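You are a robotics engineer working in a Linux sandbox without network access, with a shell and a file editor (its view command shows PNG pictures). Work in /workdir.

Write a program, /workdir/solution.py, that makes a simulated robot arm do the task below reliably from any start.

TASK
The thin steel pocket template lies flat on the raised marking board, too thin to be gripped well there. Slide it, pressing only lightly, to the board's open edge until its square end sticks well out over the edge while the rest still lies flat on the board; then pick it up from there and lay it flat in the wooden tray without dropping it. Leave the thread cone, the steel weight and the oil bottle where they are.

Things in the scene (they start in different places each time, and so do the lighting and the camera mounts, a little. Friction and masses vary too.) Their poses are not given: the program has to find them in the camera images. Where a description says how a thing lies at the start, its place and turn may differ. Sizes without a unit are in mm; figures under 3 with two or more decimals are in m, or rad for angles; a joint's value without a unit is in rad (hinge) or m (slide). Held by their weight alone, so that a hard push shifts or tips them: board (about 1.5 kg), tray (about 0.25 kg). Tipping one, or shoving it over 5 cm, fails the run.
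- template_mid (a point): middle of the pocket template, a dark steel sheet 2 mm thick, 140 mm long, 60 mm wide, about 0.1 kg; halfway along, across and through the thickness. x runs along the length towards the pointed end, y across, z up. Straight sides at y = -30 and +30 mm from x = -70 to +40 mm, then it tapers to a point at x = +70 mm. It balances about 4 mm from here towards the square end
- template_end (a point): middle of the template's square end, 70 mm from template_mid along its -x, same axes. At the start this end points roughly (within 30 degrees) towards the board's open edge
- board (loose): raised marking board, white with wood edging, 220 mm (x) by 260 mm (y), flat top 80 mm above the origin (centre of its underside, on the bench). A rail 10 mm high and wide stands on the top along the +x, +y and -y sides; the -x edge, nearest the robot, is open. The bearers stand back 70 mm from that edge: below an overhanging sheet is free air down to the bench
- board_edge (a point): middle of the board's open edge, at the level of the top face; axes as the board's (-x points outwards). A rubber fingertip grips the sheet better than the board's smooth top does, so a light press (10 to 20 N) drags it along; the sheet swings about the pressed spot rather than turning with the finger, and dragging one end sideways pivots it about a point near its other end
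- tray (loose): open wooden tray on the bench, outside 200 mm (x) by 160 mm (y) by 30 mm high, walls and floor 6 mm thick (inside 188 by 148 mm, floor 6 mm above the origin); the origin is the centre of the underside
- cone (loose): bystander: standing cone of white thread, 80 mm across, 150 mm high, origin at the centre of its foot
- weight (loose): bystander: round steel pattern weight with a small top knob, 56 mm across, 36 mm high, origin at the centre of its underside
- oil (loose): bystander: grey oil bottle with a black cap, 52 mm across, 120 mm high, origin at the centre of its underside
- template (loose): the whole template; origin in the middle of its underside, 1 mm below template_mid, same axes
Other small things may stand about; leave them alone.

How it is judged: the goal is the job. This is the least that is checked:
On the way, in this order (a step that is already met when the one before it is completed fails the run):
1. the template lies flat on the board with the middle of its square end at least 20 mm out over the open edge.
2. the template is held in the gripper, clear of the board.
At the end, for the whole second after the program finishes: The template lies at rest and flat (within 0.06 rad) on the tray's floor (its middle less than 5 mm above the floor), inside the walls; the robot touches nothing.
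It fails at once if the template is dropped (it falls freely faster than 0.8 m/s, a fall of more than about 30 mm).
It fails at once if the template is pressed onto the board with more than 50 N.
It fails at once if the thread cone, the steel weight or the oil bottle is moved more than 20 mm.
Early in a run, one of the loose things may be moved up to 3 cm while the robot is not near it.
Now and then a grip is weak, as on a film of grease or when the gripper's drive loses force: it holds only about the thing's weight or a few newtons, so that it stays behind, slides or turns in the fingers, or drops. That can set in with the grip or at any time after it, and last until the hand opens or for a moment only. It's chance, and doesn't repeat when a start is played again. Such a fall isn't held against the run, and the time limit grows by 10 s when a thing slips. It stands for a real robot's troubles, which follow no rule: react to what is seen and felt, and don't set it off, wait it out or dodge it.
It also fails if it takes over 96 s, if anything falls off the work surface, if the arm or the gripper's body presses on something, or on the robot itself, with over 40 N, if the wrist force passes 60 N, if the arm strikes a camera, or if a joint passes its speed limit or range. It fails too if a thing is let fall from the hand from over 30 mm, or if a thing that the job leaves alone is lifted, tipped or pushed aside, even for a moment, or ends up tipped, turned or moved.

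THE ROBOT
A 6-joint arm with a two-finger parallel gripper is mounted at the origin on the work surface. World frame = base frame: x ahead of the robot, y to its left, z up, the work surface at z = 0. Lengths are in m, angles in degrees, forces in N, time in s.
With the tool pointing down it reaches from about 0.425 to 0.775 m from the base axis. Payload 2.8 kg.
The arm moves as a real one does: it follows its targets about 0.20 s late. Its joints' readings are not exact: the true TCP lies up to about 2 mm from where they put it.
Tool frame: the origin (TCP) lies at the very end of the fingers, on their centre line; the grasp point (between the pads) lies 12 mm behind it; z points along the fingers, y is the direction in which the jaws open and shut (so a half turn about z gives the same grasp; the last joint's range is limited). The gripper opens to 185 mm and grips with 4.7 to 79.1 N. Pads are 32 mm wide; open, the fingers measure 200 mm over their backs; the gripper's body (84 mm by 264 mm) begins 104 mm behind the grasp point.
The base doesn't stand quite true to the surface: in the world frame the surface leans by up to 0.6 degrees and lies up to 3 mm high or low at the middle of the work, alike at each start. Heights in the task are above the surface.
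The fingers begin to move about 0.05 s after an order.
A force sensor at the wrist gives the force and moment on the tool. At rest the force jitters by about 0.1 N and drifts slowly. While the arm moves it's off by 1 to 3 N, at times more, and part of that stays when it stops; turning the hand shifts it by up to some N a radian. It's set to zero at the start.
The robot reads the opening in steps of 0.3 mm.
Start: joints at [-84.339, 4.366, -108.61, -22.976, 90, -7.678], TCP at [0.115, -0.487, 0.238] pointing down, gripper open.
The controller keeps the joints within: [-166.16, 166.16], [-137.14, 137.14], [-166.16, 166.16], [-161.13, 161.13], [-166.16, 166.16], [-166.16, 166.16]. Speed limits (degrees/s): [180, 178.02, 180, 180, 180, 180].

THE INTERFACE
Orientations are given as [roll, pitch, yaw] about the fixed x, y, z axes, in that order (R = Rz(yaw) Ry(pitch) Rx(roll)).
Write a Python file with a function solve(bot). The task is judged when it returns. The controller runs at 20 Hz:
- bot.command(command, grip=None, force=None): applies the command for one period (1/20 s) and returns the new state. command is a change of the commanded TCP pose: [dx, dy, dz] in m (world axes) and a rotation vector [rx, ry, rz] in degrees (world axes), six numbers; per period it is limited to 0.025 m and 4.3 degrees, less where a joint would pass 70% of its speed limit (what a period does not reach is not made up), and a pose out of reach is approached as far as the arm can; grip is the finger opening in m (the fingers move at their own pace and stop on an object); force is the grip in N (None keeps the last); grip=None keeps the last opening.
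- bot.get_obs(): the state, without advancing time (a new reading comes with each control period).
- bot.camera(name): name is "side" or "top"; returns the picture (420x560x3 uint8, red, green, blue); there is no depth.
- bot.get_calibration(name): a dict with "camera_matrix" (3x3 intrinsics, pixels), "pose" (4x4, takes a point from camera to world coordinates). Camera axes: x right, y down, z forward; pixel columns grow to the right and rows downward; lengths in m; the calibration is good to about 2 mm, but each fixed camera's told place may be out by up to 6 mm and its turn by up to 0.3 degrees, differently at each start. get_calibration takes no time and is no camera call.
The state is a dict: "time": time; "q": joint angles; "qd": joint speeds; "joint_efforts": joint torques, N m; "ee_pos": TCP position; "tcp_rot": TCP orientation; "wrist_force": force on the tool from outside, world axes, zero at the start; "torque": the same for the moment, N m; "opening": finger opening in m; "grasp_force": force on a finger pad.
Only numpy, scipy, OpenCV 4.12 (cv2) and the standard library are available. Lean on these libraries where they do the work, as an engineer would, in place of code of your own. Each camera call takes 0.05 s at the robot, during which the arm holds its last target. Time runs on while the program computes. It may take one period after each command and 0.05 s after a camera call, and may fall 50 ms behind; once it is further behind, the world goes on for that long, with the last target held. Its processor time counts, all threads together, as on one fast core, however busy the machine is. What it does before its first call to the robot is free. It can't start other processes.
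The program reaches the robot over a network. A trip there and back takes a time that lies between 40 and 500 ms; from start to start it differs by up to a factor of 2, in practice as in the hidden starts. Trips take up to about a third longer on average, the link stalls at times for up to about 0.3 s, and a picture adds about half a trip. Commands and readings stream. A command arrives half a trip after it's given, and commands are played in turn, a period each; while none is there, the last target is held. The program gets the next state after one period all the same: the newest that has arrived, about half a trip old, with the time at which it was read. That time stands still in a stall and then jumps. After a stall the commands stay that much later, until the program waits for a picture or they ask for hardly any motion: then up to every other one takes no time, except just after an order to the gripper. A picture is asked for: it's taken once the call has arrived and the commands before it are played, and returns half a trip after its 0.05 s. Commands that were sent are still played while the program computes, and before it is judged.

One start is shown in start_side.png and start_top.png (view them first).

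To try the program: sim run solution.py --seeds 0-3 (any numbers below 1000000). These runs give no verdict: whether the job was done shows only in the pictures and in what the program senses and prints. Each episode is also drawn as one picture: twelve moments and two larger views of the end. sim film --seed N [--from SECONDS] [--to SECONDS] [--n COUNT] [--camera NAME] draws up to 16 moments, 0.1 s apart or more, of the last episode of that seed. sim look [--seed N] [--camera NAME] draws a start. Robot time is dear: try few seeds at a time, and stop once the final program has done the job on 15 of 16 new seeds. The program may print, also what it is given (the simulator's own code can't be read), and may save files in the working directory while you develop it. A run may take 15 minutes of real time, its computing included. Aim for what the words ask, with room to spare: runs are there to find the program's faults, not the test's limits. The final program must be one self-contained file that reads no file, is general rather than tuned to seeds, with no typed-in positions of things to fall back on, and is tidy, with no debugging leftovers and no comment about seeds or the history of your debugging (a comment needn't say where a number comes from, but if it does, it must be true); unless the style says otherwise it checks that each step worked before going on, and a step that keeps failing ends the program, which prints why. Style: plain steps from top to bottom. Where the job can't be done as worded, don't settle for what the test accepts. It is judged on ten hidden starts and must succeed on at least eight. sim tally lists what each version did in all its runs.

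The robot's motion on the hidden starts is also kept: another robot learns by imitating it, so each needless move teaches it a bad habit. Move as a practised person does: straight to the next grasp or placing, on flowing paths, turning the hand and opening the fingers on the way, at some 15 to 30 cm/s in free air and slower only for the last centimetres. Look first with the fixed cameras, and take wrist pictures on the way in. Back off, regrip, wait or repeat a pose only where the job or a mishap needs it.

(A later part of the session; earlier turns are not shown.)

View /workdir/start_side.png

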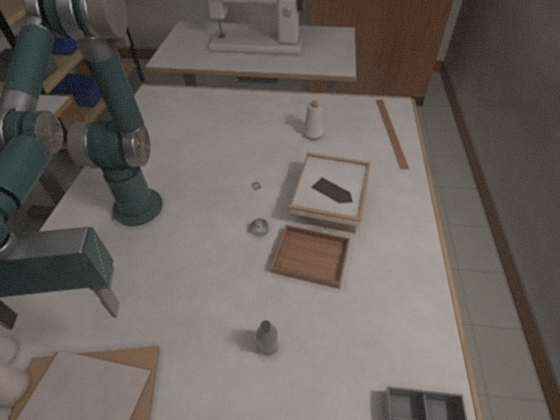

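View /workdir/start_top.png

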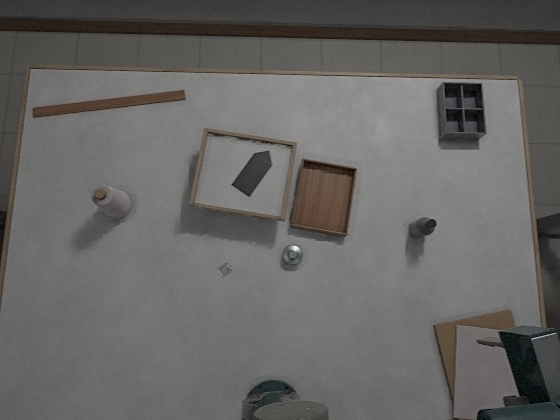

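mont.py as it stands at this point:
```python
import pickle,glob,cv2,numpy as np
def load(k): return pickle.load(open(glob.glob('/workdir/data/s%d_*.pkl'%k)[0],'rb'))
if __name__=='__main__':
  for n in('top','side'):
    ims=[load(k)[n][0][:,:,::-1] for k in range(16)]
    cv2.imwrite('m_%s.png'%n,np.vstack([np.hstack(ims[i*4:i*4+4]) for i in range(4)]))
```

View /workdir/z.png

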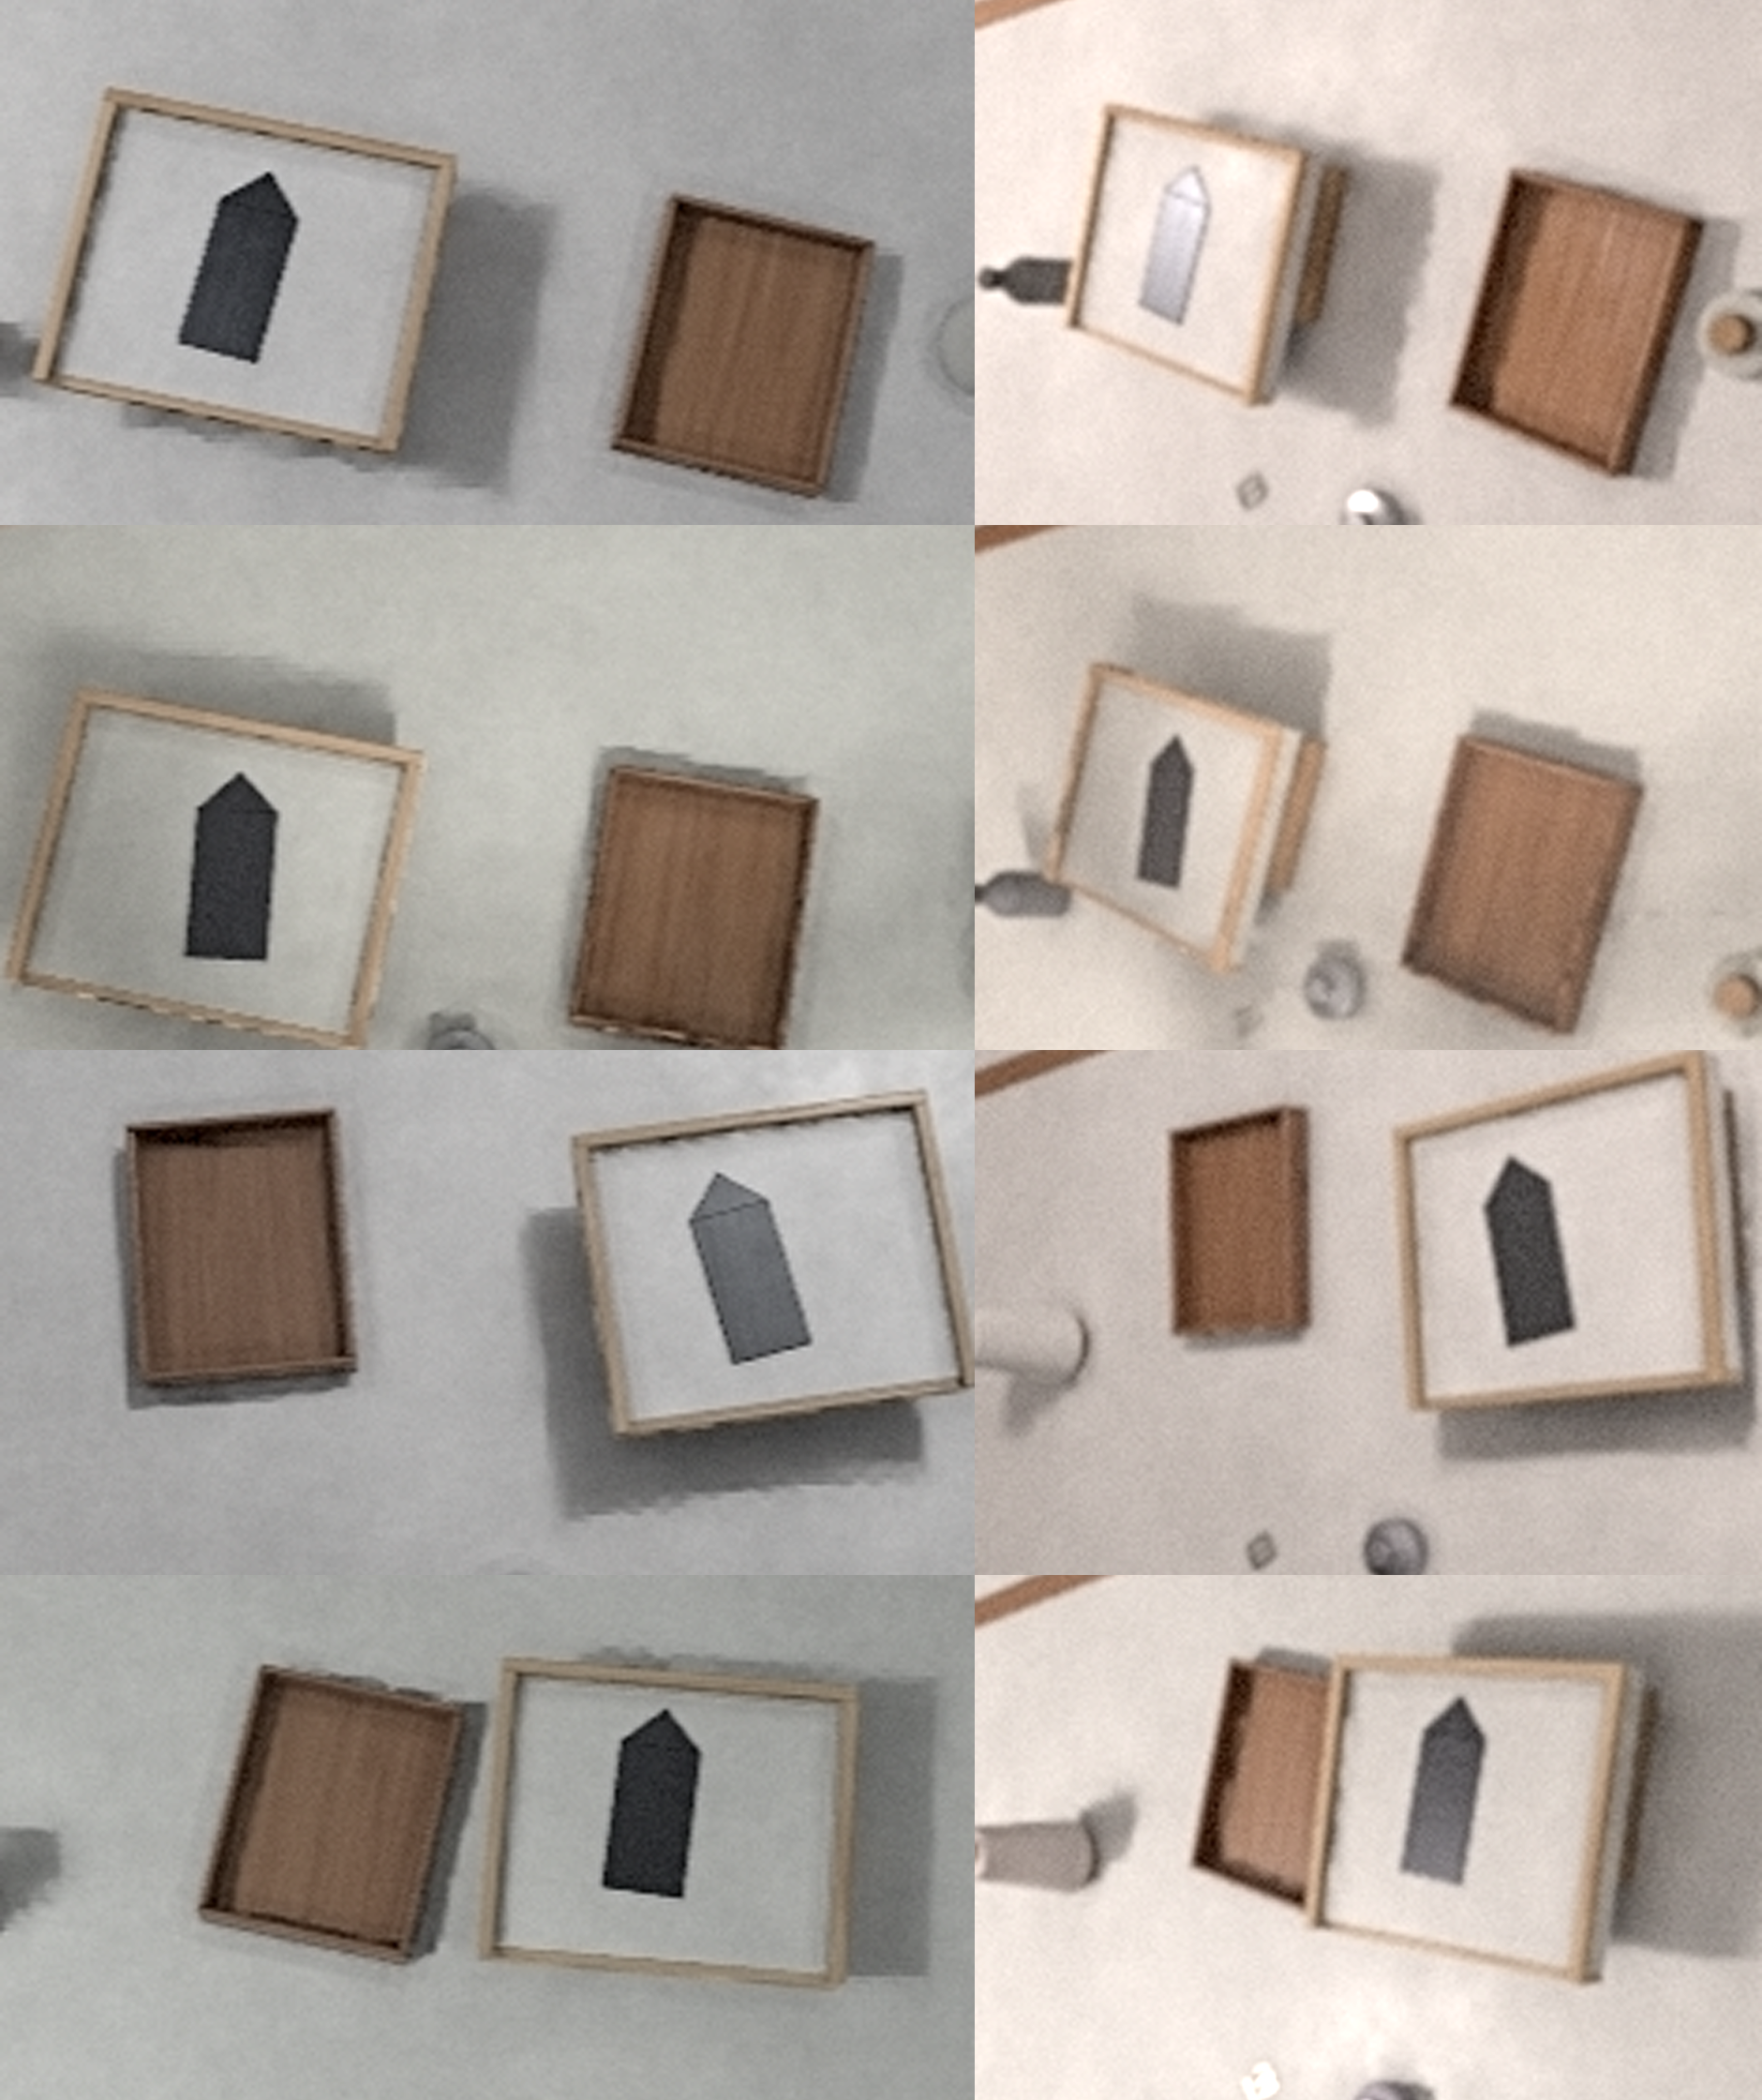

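```bash
cd /workdir; cat > vis.py <<'E'
import cv2
import numpy as np
from scipy.optimize import least_squares
cv2.setNumThreads(1)

BOARD_TOP = 0.080
SHEET = np.array([(-.07, -.03), (.04, -.03), (.07, 0), (.04, .03), (-.07, .03)])

def rect(hx, hy):
    return np.array([(-hx, -hy), (hx, -hy), (hx, hy), (-hx, hy)])

def rot2(a):
    return np.array([[np.cos(a), -np.sin(a)], [np.sin(a), np.cos(a)]])

def place(pose, pts):
    return np.asarray(pts) @ rot2(pose[2]).T + pose[:2]

def outline(poly, step=0.004):
    pts, normals = [], []
    for a, b in zip(poly, np.roll(poly, -1, axis=0)):
        length = np.linalg.norm(b - a)
        along = (b - a) / length
        for s in np.linspace(0.005, length - 0.005, int(length / step)):
            pts.append(a + s * along)
            normals.append((along[1], -along[0]))
    return np.array(pts), np.array(normals)

class View:
    def __init__(self, img, cal):
        self.K, self.T = np.array(cal['camera_matrix']), np.array(cal['pose'])
        self.img = img
        rgb = cv2.GaussianBlur(img.astype(np.float32), (0, 0), 0.6)
        white = np.median(rgb[150:300:4, 180:400:4].reshape(-1, 3), axis=0)
        rgb /= white
        self.wood = (rgb[..., 0] - rgb[..., 2]) / (rgb[..., 0] + rgb[..., 2] + 0.1)
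        self.dark = 1 - rgb[..., 0]
    def project(self, xy, z):
        p = np.concatenate([xy, np.broadcast_to(z, xy.shape[:-1])[..., None]], axis=-1)
        p = (p - self.T[:3, 3]) @ self.T[:3, :3] @ self.K.T
        return (p[..., :2] / p[..., 2:]).astype(np.float32)
    def sample(self, image, xy, z):
        return cv2.remap(image, self.project(xy, z), None, cv2.INTER_LINEAR, borderMode=cv2.BORDER_REPLICATE)

def search(view, image, z, centre, half, shape, yaws, cell):
    """shape: list of (poly, weight)"""
    r = int(max(np.linalg.norm(p, axis=1).max() for p, _ in shape) / cell) + 1
    nx, ny = (int(h / cell) + r for h in half)
    grid = centre + cell * np.stack(np.meshgrid(np.arange(-nx, nx + 1), np.arange(-ny, ny + 1)), axis=-1)
    plan = view.sample(image, grid, z)
    best = (-np.inf, None)
    for yaw in yaws:
        k = np.zeros((2 * r + 1, 2 * r + 1), np.float32)
        for poly, w in shape:
            cv2.fillPoly(k, [np.int32((poly @ rot2(yaw).T / cell + r) * 16)], w, shift=4)
        pos, neg = k > 0, k < 0
        k[pos] /= pos.sum(); k[neg] /= neg.sum()
        _, s, _, (i, j) = cv2.minMaxLoc(cv2.matchTemplate(plan, k, cv2.TM_CCORR))
        if s > best[0]:
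            best = (s, np.r_[grid[j + r, i + r], yaw])
    return best

def fit(view, image, pose, pts, normals, low, high, reach, contrast):
    pose = np.array(pose, float)
    for span in reach:
        offs = np.arange(-span - .002, span + .0021, 0.0005)
        p, n = place(pose, pts), normals @ rot2(pose[2]).T
        facing = np.sum((view.T[:2, 3] - p) * n, axis=1) > 0
        z = np.where(facing, low, high)
        prof = view.sample(image, p[:, None] + offs[None, :, None] * n[:, None], z[:, None])
        drop = prof[:, :-8] - prof[:, 8:]
        k = drop.argmax(axis=1)
        ok = (drop.max(axis=1) > contrast) & (k > 0) & (k < drop.shape[1] - 1)
        if ok.sum() < 10: return pose, 0.0
        edge = p + offs[4:-4][k][:, None] * n
        res = lambda q: np.sum((edge - place(q, pts)) * (normals @ rot2(q[2]).T), axis=1)
        pose = least_squares(lambda q: res(q)[ok], pose, loss='cauchy', f_scale=0.001, x_scale=(1, 1, 15),max_nfev=8).x
    fit.r=np.where(ok,res(pose),np.nan)
    return pose, np.mean(ok & (np.abs(res(pose)) < 0.002))

def ring():
    p, n = outline(rect(.11, .13), .008); q, m = outline(rect(.10, .12), .008)
    return np.vstack([p, q]), np.vstack([n, -m])
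BP, BN = ring()
FRONT = BP[:,0] < -0.099
def fit_board(v, pose, reach=(.006,.003)):
    return fit(v, v.wood, pose, BP, BN, 0.08, np.where(FRONT,.08,.09), reach, .04)
def fit_tray(v, pose, reach=(.008,.004)):
    return fit(v, v.wood, pose, *outline(rect(.1,.08),.006), 0, .03, reach, .06)
def fit_sheet(v, pose, z=.08, reach=(.006,.003)):
    return fit(v, v.dark, pose, *outline(SHEET), z, z+.002, reach, .05)
def find_all(v):
    yaws=np.radians(np.arange(-30,31,3))
    s1,b=search(v,np.minimum(v.wood,.2),.087,np.array([.62,0]),(.2,.35),[(rect(.11,.13),1),(rect(.10,.12),0),(rect(.09,.11),-1)],yaws,.004)
    s2,t=search(v,v.wood,.025,np.array([.62,0]),(.2,.35),[(rect(.112,.092),-1),(rect(.1,.08),1)],yaws,.004)
    b,q1=fit_board(v,b); t,q2=fit_tray(v,t)
    s3,s=search(v,v.dark,.082,b[:2],(.07,.1),[(SHEET*[1.15,1.35],-1),(SHEET,1)],b[2]+np.radians(np.arange(-45,46,4)),.003)
    s,q3=fit_sheet(v,s)
    return b,t,s,np.round([s1,s2,s3,q1,q2,q3],2)
E
cat > t1.py <<'E'
from vis import *; from mont import load; import time
np.set_printoptions(suppress=True,precision=1,linewidth=200)
U=np.array([1000,1000,57.3]); R={'top':[],'side':[]}
for k in range(16):
    d=load(k); t0=time.time()
    v=View(d['top'][0],d['top_cal']); b,t,s,q=find_all(v); dt=time.time()-t0
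    fit_board(v,b); R['top'].append(fit.r)
    w=View(d['side'][0],d['side_cal'])
    b2,q1=fit_board(w,b,(.014,.006,.003)); R['side'].append(fit.r);t2,q2=fit_tray(w,t,(.014,.006,.003)); s2,q3=fit_sheet(w,s+b2-b)
    rel=np.r_[(s[:2]-b[:2])@rot2(b[2]),s[2]-b[2]]
    print(k,'B',b*U,'T',t*U,'Srel',rel*U,list(map(float,q)),'%.2f'%dt,'edge r %.3f'%np.linalg.norm(place(b,[-.11,rel[1]])))
    print('      side-top',(b2-b)*U,(t2-t)*U,(s2-s)*U,'%.2f %.2f %.2f'%(q1,q2,q3))
for n in R:
  r=np.array(R[n]); key=np.c_[BN,np.abs(BP*BN).sum(1)].round(3)
  for u in np.unique(key,axis=0): print(n,list(map(float,u)),'%.2f'%(1000*np.nanmedian(r[:,(key==u).all(1)])))
E
python3 t1.py
```

```text
0 B [ 589.  -191.    11.4] T [659.3 199.6  -2.3] Srel [-13.1  22.8  -8.8] [0.1, 0.19, 0.57, 0.57, 0.47, 1.0] 0.06 edge r 0.513
      side-top [ 4.8 -9.6 -0.3] [ 13.6 -10.9  -0.4] [  6.8 -10.6   1. ] 0.49 0.30 0.58
1 B [636.7 173.8 -12.6] T [ 580.  -122.3    6.5] Srel [14.4 25.5 18.7] [0.11, 0.19, 0.69, 0.61, 0.47, 1.0] 0.05 edge r 0.579
      side-top [-4.6  0.  -0.4] [-2.7  4.8 -0.2] [-7.  -0.3  0.1] 0.14 0.44 0.78
2 B [601.2 175.9 -10.3] T [ 563.7 -188.8   -9. ] Srel [ 4.8  5.5 -3.4] [0.11, 0.21, 0.7, 0.6, 0.32, 1.0] 0.06 edge r 0.533
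      side-top [-0.3  4.1 -0.2] [ 1.6  3.1 -3.6] [-4.6  0.5 -1.9] 0.10 0.46 0.56
3 B [ 519.6 -153.9    1.6] T [534.4 158.7  -9.7] Srel [-10.   -4.6  -2.9] [0.1, 0.15, 0.64, 0.37, 0.47, 1.0] 0.06 edge r 0.441
      side-top [-0.9  7.   0.3] [ 0.3 -7.1 -0.1] [ 2.1  4.4 -0.5] 0.37 0.31 0.58
4 B [623.3 217.3 -10.8] T [ 562.  -173.3   -7.3] Srel [ 2.4 31.5 -3.7] [0.1, 0.17, 0.67, 0.66, 0.26, 0.99] 0.05 edge r 0.586
      side-top [0. 0. 0.] [12.4 -6.3 -2. ] [-0.2 -0.7 -0.1] 0.00 0.42 0.58
5 B [ 618.5 -131.4   -5.7] T [637.8 114.2 -13.3] Srel [15.5 15.6 -3.3] [0.1, 0.17, 0.66, 0.39, 0.47, 1.0] 0.05 edge r 0.521
      side-top [7.1 5.5 0.2] [11.3 -3.8  0. ] [0.4 2.9 0.6] 0.22 0.42 0.90
6 B [599.  162.8  -3.1] T [ 614.2 -115.3   -2.9] Srel [ -9.8 -35.3 -25.2] [0.08, 0.15, 0.62, 0.19, 0.32, 1.0] 0.06 edge r 0.505
      side-top [0. 0. 0.] [6.5 1.5 2.5] [ 4.8  2.9 -0.9] 0.00 0.20 0.53
7 B [ 582.2 -101.8   -6.7] T [613.4 185.1   9.6] Srel [  0.1 -15.8 -12.8] [0.11, 0.15, 0.65, 0.58, 0.42, 1.0] 0.05 edge r 0.483
      side-top [-4.2  5.3  0.2] [0. 0. 0.] [-2.1  4.5 -0.4] 0.27 0.00 0.78
8 B [588.4 199.9   7.1] T [ 629.5 -208.8   -3.8] Srel [  0.3 -19.9 -16.2] [0.09, 0.17, 0.74, 0.32, 0.41, 1.0] 0.05 edge r 0.510
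      side-top [0. 0. 0.] [ 9.4 -1.6 -0.5] [-1.4 -2.4  0.7] 0.00 0.00 0.57
9 B [ 644.8 -144.5    6.8] T [577.9 130.   11.7] Srel [ -0.9   2.8 -25.3] [0.1, 0.17, 0.65, 0.49, 0.47, 1.0] 0.05 edge r 0.557
      side-top [-11.2   5.1  -0.1] [0. 0. 0.] [-11.3   1.5   0. ] 0.25 0.00 0.98
10 B [601.8 157.4  -9.1] T [ 623.  -226.1    9.9] Srel [15.6 27.   3.7] [0.09, 0.17, 0.55, 0.33, 0.22, 1.0] 0.05 edge r 0.537
      side-top [0. 0. 0.] [14.8  5.7 -1. ] [-3.4  9.6  1.2] 0.00 0.13 0.37
11 B [551.7 199.8 -11.6] T [ 528.1 -152.7   -9.9] Srel [  4.8 -11.3   8.1] [0.1, 0.19, 0.64, 0.61, 0.45, 1.0] 0.05 edge r 0.489
      side-top [0. 0. 0.] [202.5 -33.4  -1.3] [5.1 5.  0.4] 0.00 0.09 0.58
12 B [ 636.  -184.9   -8.5] T [633.2 210.2 -11.2] Srel [ 11.1 -42.4 -20.1] [0.1, 0.2, 0.59, 0.42, 0.44, 1.0] 0.05 edge r 0.562
      side-top [-5.2 -0.2  0.6] [-11.1   5.4   0.7] [-4.5  0.5 -0.2] 0.50 0.42 0.70
13 B [592.  -89.4  -5.9] T [589.9 187.4 -14.1] Srel [ 14.3 -16.6 -21.7] [0.09, 0.13, 0.58, 0.48, 0.34, 1.0] 0.06 edge r 0.490
      side-top [-9.5  1.  -0.1] [ -0.4 -10.3  -0.7] [-10.8   0.7   1.3] 0.25 0.41 0.67
14 B [ 646.5 -202.4    9.4] T [663.9 197.7   6.4] Srel [ 8.1 19.9  7.6] [0.09, 0.17, 0.47, 0.21, 0.46, 1.0] 0.06 edge r 0.571
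      side-top [ 4.6 -5.7 -0.2] [ -1.2 -12.8   0.4] [ 0.5 -5.8  0.4] 0.63 0.25 0.63
15 B [626.7 153.5 -11.5] T [ 570.5 -153.7   -4.4] Srel [14.4 22.4  2.7] [0.08, 0.12, 0.5, 0.27, 0.31, 1.0] 0.06 edge r 0.559
      side-top [0. 0. 0.] [-1.7 -3.3 -0.4] [0.4 0.4 0.8] 0.00 0.48 0.51
top [-1.0, 0.0, 0.1] -0.18
top [-1.0, -0.0, 0.11] 1.47
top [-0.0, -1.0, 0.12] 0.56
top [0.0, -1.0, 0.13] 0.14
top [-0.0, 1.0, 0.12] 0.95
top [0.0, 1.0, 0.13] 0.47
top [1.0, 0.0, 0.1] -0.47
top [1.0, -0.0, 0.11] 1.16
side [-1.0, 0.0, 0.1] -0.08
side [-1.0, -0.0, 0.11] 0.26
side [-0.0, -1.0, 0.12] 0.03
side [0.0, -1.0, 0.13] 0.19
side [-0.0, 1.0, 0.12] 0.86
side [0.0, 1.0, 0.13] 0.51
side [1.0, 0.0, 0.1] -0.25
side [1.0, -0.0, 0.11] 0.57
```

```bash
cd /workdir; cat > t2.py <<'E'
from vis import *; from mont import load
rows=[]
for k in (4,11,6):
    d=load(k); v=View(d['top'][0],d['top_cal']); b,t,s,q=find_all(v); w=View(d['side'][0],d['side_cal']); r=[]
    g=np.array([.6,0])+.001*np.stack(np.meshgrid(np.arange(180,-180,-1),np.arange(380,-380,-1),indexing='ij'),-1)
    for x in (v,w):
        r.append(np.clip(x.sample(x.wood,g,.085)*600+60,0,255).astype(np.uint8))
    rows.append(np.hstack(r))
cv2.imwrite('z.png',np.vstack(rows))
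E
python3 t2.py
```

View /workdir/z.png

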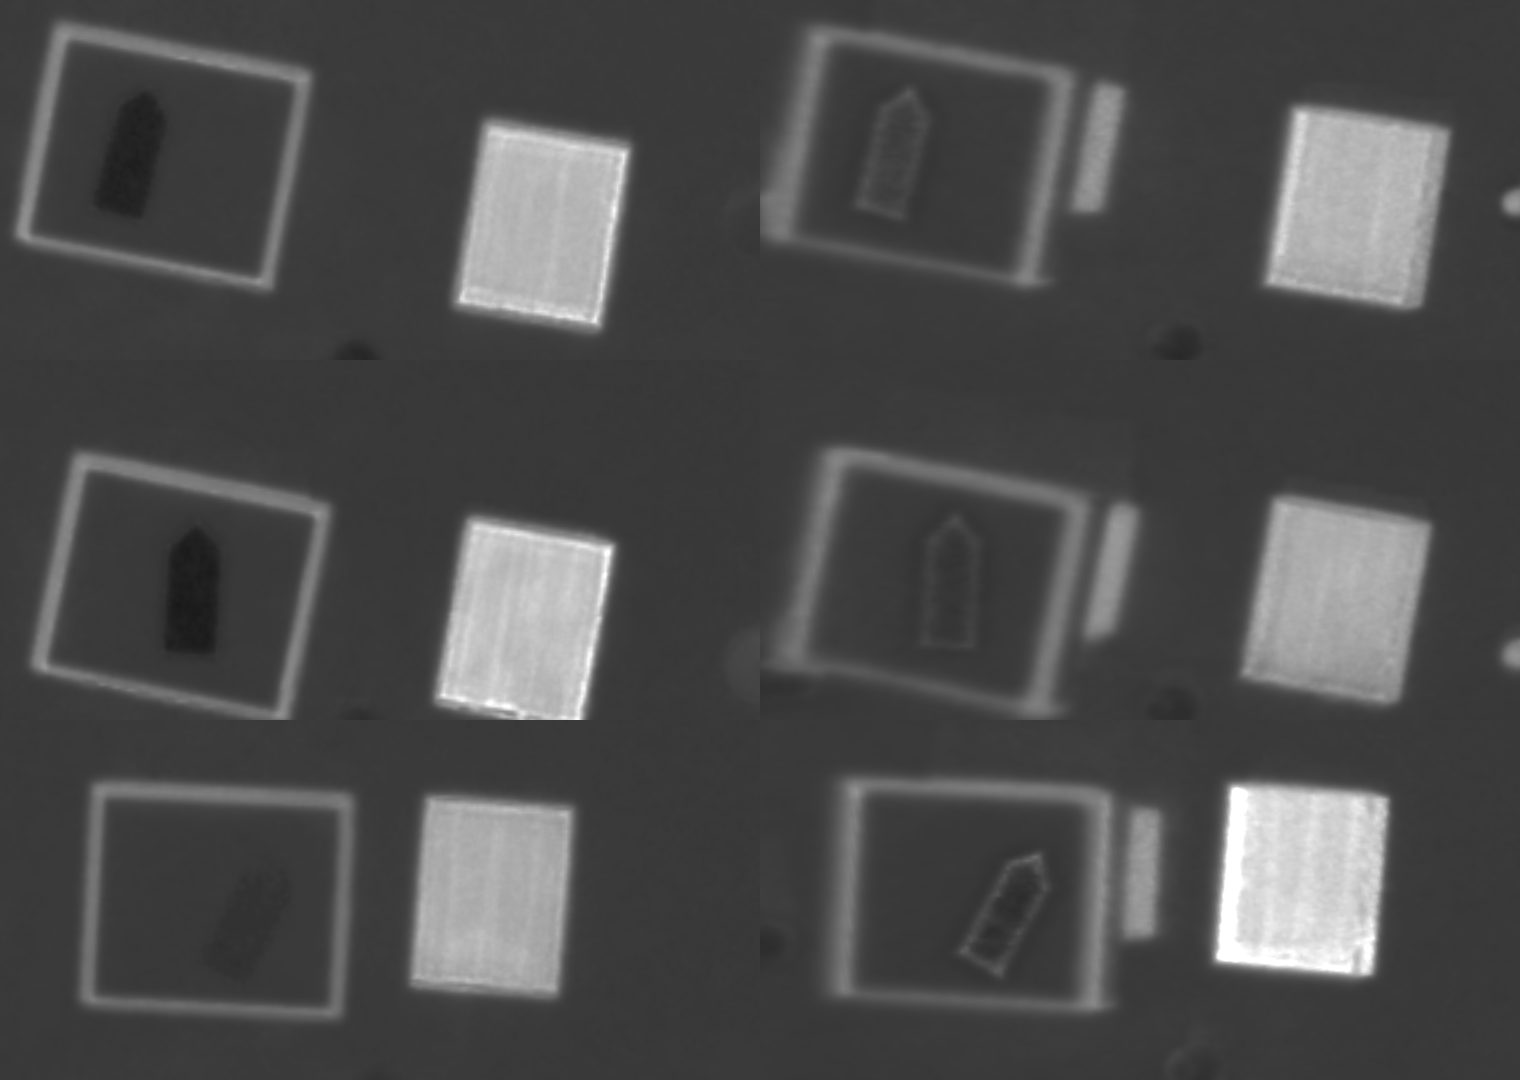

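```bash
cd /workdir; sed -i 's/np.arange(-span - .002, span + .0021, 0.0005)/np.arange(-span - .004, span + .0041, 0.0005)/; s/prof\[:, :-8\] - prof\[:, 8:\]/prof[:, :-16] - prof[:, 16:]/; s/offs\[4:-4\]/offs[8:-8]/; s/reach, .04)/reach, .03)/; s/< 0.002))/< 0.003))/; s/,max_nfev=8/,max_nfev=20/; s/f_scale=0.001, x_scale=(1, 1, 15)/f_scale=0.002, x_scale=(.01, .01, .15)/' vis.py; sed -i 's/reach=(.006,.003)/reach=(.008,.005)/; s/reach=(.008,.004)/reach=(.008,.005)/' vis.py; sed -i 's/(.014,.006,.003)/(.014,.008,.005)/g' t1.py; python3 t1.py
cat > e1.py <<'E'
import sys; sys.path.insert(0,'/workdir')
exec(open('/workdir/vis.py').read())
import pickle
from scipy.spatial.transform import Rotation as Rot
def solve(bot):
    log=[];pics=[]
    def look(n):
        im=bot.camera(n); pics.append((n,im,bot.get_calibration(n),bot.get_obs())); return View(im,bot.get_calibration(n))
    v=look('top'); w=look('side'); b,t,s,q=find_all(v)
    b2,_=fit_board(w,b,(.014,.008,.005)); off=(b2-b)/2; b+=off; s+=off; t+=off
    o=bot.get_obs(); cp=o['ee_pos'].copy(); cR=Rot.from_euler('xyz',o['tcp_rot'],degrees=True)
    def step(p,R,tag,**k):
        nonlocal cp,cR,o
        o=bot.command(np.r_[p-cp,(R*cR.inv()).as_rotvec(degrees=True)],**k); cp=np.array(p);cR=R
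        log.append((tag,cp.copy(),o))
    down=lambda y:Rot.from_euler('xyz',[np.pi,0,y])
    def move(p,yaw,T,tag,**k):
        p0=cp.copy();R0=cR;rv=(down(yaw)*R0.inv()).as_rotvec();n=int(T*20)
        for i in range(1,n+1):
            u=i/n;u=u*u*(3-2*u); step(p0+(np.array(p)-p0)*u,Rot.from_rotvec(rv*u)*R0,tag,**k)
    def wait(n,tag,**k):
        for i in range(n): step(cp,cR,tag,**k)
    try:
        spot=place(s,[0.005,0])
        move([*spot,.22],s[2],3,'fly',grip=.026,force=40); move([*spot,.095],s[2],1.2,'desc'); wait(12,'w'); look('top');look('side')
        f0=o['wrist_force'].copy()
        while o['wrist_force'][2]-f0[2]<2 and cp[2]>.07: step(cp-[0,0,.0002],cR,'touch')
        wait(15,'w')
        for i in range(30): step(cp+[0,0,np.clip((o['wrist_force'][2]-f0[2]-13)*1e-5,-1e-4,1e-4)],cR,'press')
        look('side')
        rel=(s[:2]-b[:2])@rot2(b[2]); goal=place(b,[-.11+.07-.048+.005,rel[1]])
        p0=cp.copy();n=70
        for i in range(1,n+1):
            u=i/n;u=u*u*(3-2*u)
            step(np.r_[spot+(goal-spot)*u,cp[2]+np.clip((o['wrist_force'][2]-f0[2]-13)*1e-5,-1e-4,1e-4)],down(s[2]+(b[2]-s[2])*u),'slide')
        wait(10,'w'); zc=o['ee_pos'][2]; look('side')
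        move(cp+[0,0,.02],b[2],.6,'up'); g=place(b,[-.11-.030,rel[1]])
        move([*g,cp[2]],b[2],.8,'over',grip=.09); wait(10,'w'); look('top');look('side')
        move([*g,zc-.008],b[2],1,'down'); wait(10,'w'); wait(25,'close',grip=0.04,force=40); look('side')
        move(cp+[0,0,.05],b[2],1,'lift'); wait(15,'w'); look('top');look('side')
        pl=place(t,[-.052,0]); move([*pl,cp[2]],t[2],2,'carry'); wait(10,'w');look('top');look('side'); move([*pl,.018],t[2],1.5,'lower'); wait(12,'w')
        f0=o['wrist_force'].copy()
        while o['wrist_force'][2]-f0[2]<2 and cp[2]>0: step(cp-[0,0,.0002],cR,'touch2')
        wait(10,'w');look('side');wait(15,'open',grip=.08); move(cp+[0,0,.12],t[2],1,'up'); wait(10,'w');look('top');look('side')
    finally:
        pickle.dump((log,pics,b,t,s),open('/workdir/e1.pkl','wb'))
E
sim run e1.py --seeds 6
```

```text
0 B [ 588.7 -189.1   11.4] T [658.8 193.6  -2.5] Srel [-13.2  20.9  -8.9] [0.1, 0.19, 0.57, 0.81, 0.68, 1.0] 0.06 edge r 0.513
      side-top [  5.7 -12.2  -0.2] [ 6.8 -4.8 -0.3] [  5.7 -12.5  -0.3] 0.93 0.43 1.00
1 B [636.1 173.8 -12.6] T [ 577.5 -123.7    6.6] Srel [15.  25.6 18.5] [0.11, 0.19, 0.69, 0.74, 0.69, 1.0] 0.06 edge r 0.579
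      side-top [-7.4 -0.3  0.2] [-1.   5.2 -0.2] [-8.2  0.2  0.2] 0.59 0.47 0.93
2 B [600.5 175.9 -10.2] T [ 567.3 -187.5  -12.1] Srel [ 5.2  5.5 -3.5] [0.11, 0.21, 0.7, 0.75, 0.48, 1.0] 0.07 edge r 0.533
      side-top [-2.1  3.3  0.1] [ 3.2  0.2 -0.5] [-4.6  0.6 -3.2] 0.68 0.47 0.67
3 B [ 518.8 -149.9    0.9] T [537.4 161.3  -9.7] Srel [-9.3 -9.2 -2.6] [0.1, 0.15, 0.65, 0.52, 0.93, 1.0] 0.07 edge r 0.439
      side-top [3.7 2.8 1.1] [0.2 7.5 0.1] [ 1.4  3.3 -0.3] 0.60 0.47 1.00
4 B [623.3 217.  -10.8] T [ 563.2 -172.7   -8. ] Srel [ 2.6 31.8 -3.7] [0.1, 0.17, 0.67, 0.91, 0.36, 1.0] 0.06 edge r 0.586
      side-top [0.1 1.2 0.1] [10.7  3.4 -1.1] [-1.   2.5 -0.4] 0.68 0.63 0.81
5 B [ 618.2 -128.8   -5.7] T [639.2 116.7 -13.2] Srel [16.2 12.9 -3.1] [0.1, 0.17, 0.66, 0.82, 0.73, 1.0] 0.06 edge r 0.521
      side-top [0.8 3.1 0.2] [ 8.2 -5.3  0.5] [0.1 2.8 0.1] 0.77 0.53 1.00
6 B [599.2 163.3  -3.1] T [ 616.7 -115.7   -5.1] Srel [-10.2 -35.8 -25.3] [0.08, 0.15, 0.62, 0.83, 0.68, 1.0] 0.06 edge r 0.505
      side-top [ 5.2  5.7 -0.2] [ 3.2 -4.2  0.3] [ 5.2  3.8 -1.3] 0.71 0.44 0.60
7 B [ 581.8 -102.    -6.7] T [613.4 184.7   9.9] Srel [  0.5 -15.8 -12.8] [0.11, 0.15, 0.64, 0.75, 0.49, 1.0] 0.06 edge r 0.482
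      side-top [-2.4  5.5 -0.4] [-6.  -6.4 -0.4] [-2.   5.  -0.1] 0.75 0.48 1.00
8 B [587.9 200.1   6.9] T [ 630.9 -206.2   -4.3] Srel [  0.6 -20.1 -16.2] [0.09, 0.17, 0.74, 0.62, 0.71, 1.0] 0.06 edge r 0.509
      side-top [-2.9 -3.7 -0. ] [  4.7 -12.2   0.4] [-3.  -4.6 -0. ] 0.65 0.64 0.88
9 B [ 643.8 -139.9    6.8] T [579.8 132.7  11.5] Srel [ -0.6  -2.  -25.4] [0.1, 0.17, 0.65, 0.65, 0.64, 1.0] 0.06 edge r 0.557
      side-top [-10.1   0.6   0.4] [-12.4  -2.8   0.9] [-11.1   1.3   0.3] 0.79 0.50 1.00
10 B [601.6 158.7  -9. ] T [ 628.5 -225.1    9.5] Srel [15.6 25.7  3.7] [0.09, 0.17, 0.54, 0.74, 0.64, 1.0] 0.06 edge r 0.536
      side-top [-1.8 12.6 -0.7] [-9.8  9.6  0.7] [-3.8 13.3 -0.2] 0.50 0.44 1.00
11 B [551.1 199.5 -11.8] T [ 524.  -149.6  -10.6] Srel [  5.5 -10.9   8.5] [0.1, 0.19, 0.64, 0.8, 0.7, 1.0] 0.07 edge r 0.489
      side-top [ 6.2  4.9 -0. ] [13.2 -4.4 -0.1] [ 5.9  5.7 -0.3] 0.57 0.69 0.97
12 B [ 635.3 -185.2   -8.5] T [630.1 210.9 -11.5] Srel [ 11.6 -41.8 -19.9] [0.1, 0.2, 0.59, 0.67, 0.66, 1.0] 0.06 edge r 0.561
      side-top [-5.2  0.1  0.7] [-0.5  3.4  0.3] [-4.5  1.5  0.5] 0.93 0.47 1.00
13 B [590.9 -89.9  -5.9] T [599.2 188.4 -14.8] Srel [ 15.4 -16.  -21.9] [0.09, 0.13, 0.57, 0.87, 0.72, 1.0] 0.06 edge r 0.489
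      side-top [-9.   1.5 -0.4] [-11.3 -10.    0.3] [-10.3   0.7   0.4] 0.80 0.62 0.92
14 B [ 651.6 -201.2    9.2] T [670.  196.8   6.5] Srel [ 2.5 19.7  7.6] [0.09, 0.17, 0.47, 0.76, 0.53, 1.0] 0.06 edge r 0.575
      side-top [-0.5 -7.5 -0. ] [  4.9 -10.   -1.1] [ 0.1 -7.8 -0.4] 0.85 0.47 1.00
15 B [626.1 153.8 -11.5] T [ 572.9 -156.4   -4.2] Srel [15.  22.5  2.7] [0.08, 0.12, 0.5, 0.86, 0.87, 1.0] 0.05 edge r 0.559
      side-top [-2.  -2.6 -0.1] [-3.4 -0.8 -0.4] [0.4 0.4 0.6] 0.86 0.49 0.58
top [-1.0, 0.0, 0.1] 0.46
top [-1.0, -0.0, 0.11] 2.41
top [-0.0, -1.0, 0.12] 1.99
top [0.0, -1.0, 0.13] 2.07
top [-0.0, 1.0, 0.12] 1.64
top [0.0, 1.0, 0.13] 1.37
top [1.0, 0.0, 0.1] 0.39
top [1.0, -0.0, 0.11] 2.53
side [-1.0, 0.0, 0.1] 0.66
side [-1.0, -0.0, 0.11] 1.59
side [-0.0, -1.0, 0.12] -0.39
side [0.0, -1.0, 0.13] 0.36
side [-0.0, 1.0, 0.12] 0.52
side [0.0, 1.0, 0.13] -1.55
side [1.0, 0.0, 0.1] 0.53
side [1.0, -0.0, 0.11] 2.12
seed 6: ran (37.25 s, 0.07 s of it while the program computed)
  peaks (forces smoothed over 0.04 s; joint_speed as a share of its limit): {'wrist_N': 24.14, 'joint_speed': 0.31}
seed 6 drawn, picture: /workdir/pics/film_17_6.png
1 run
```

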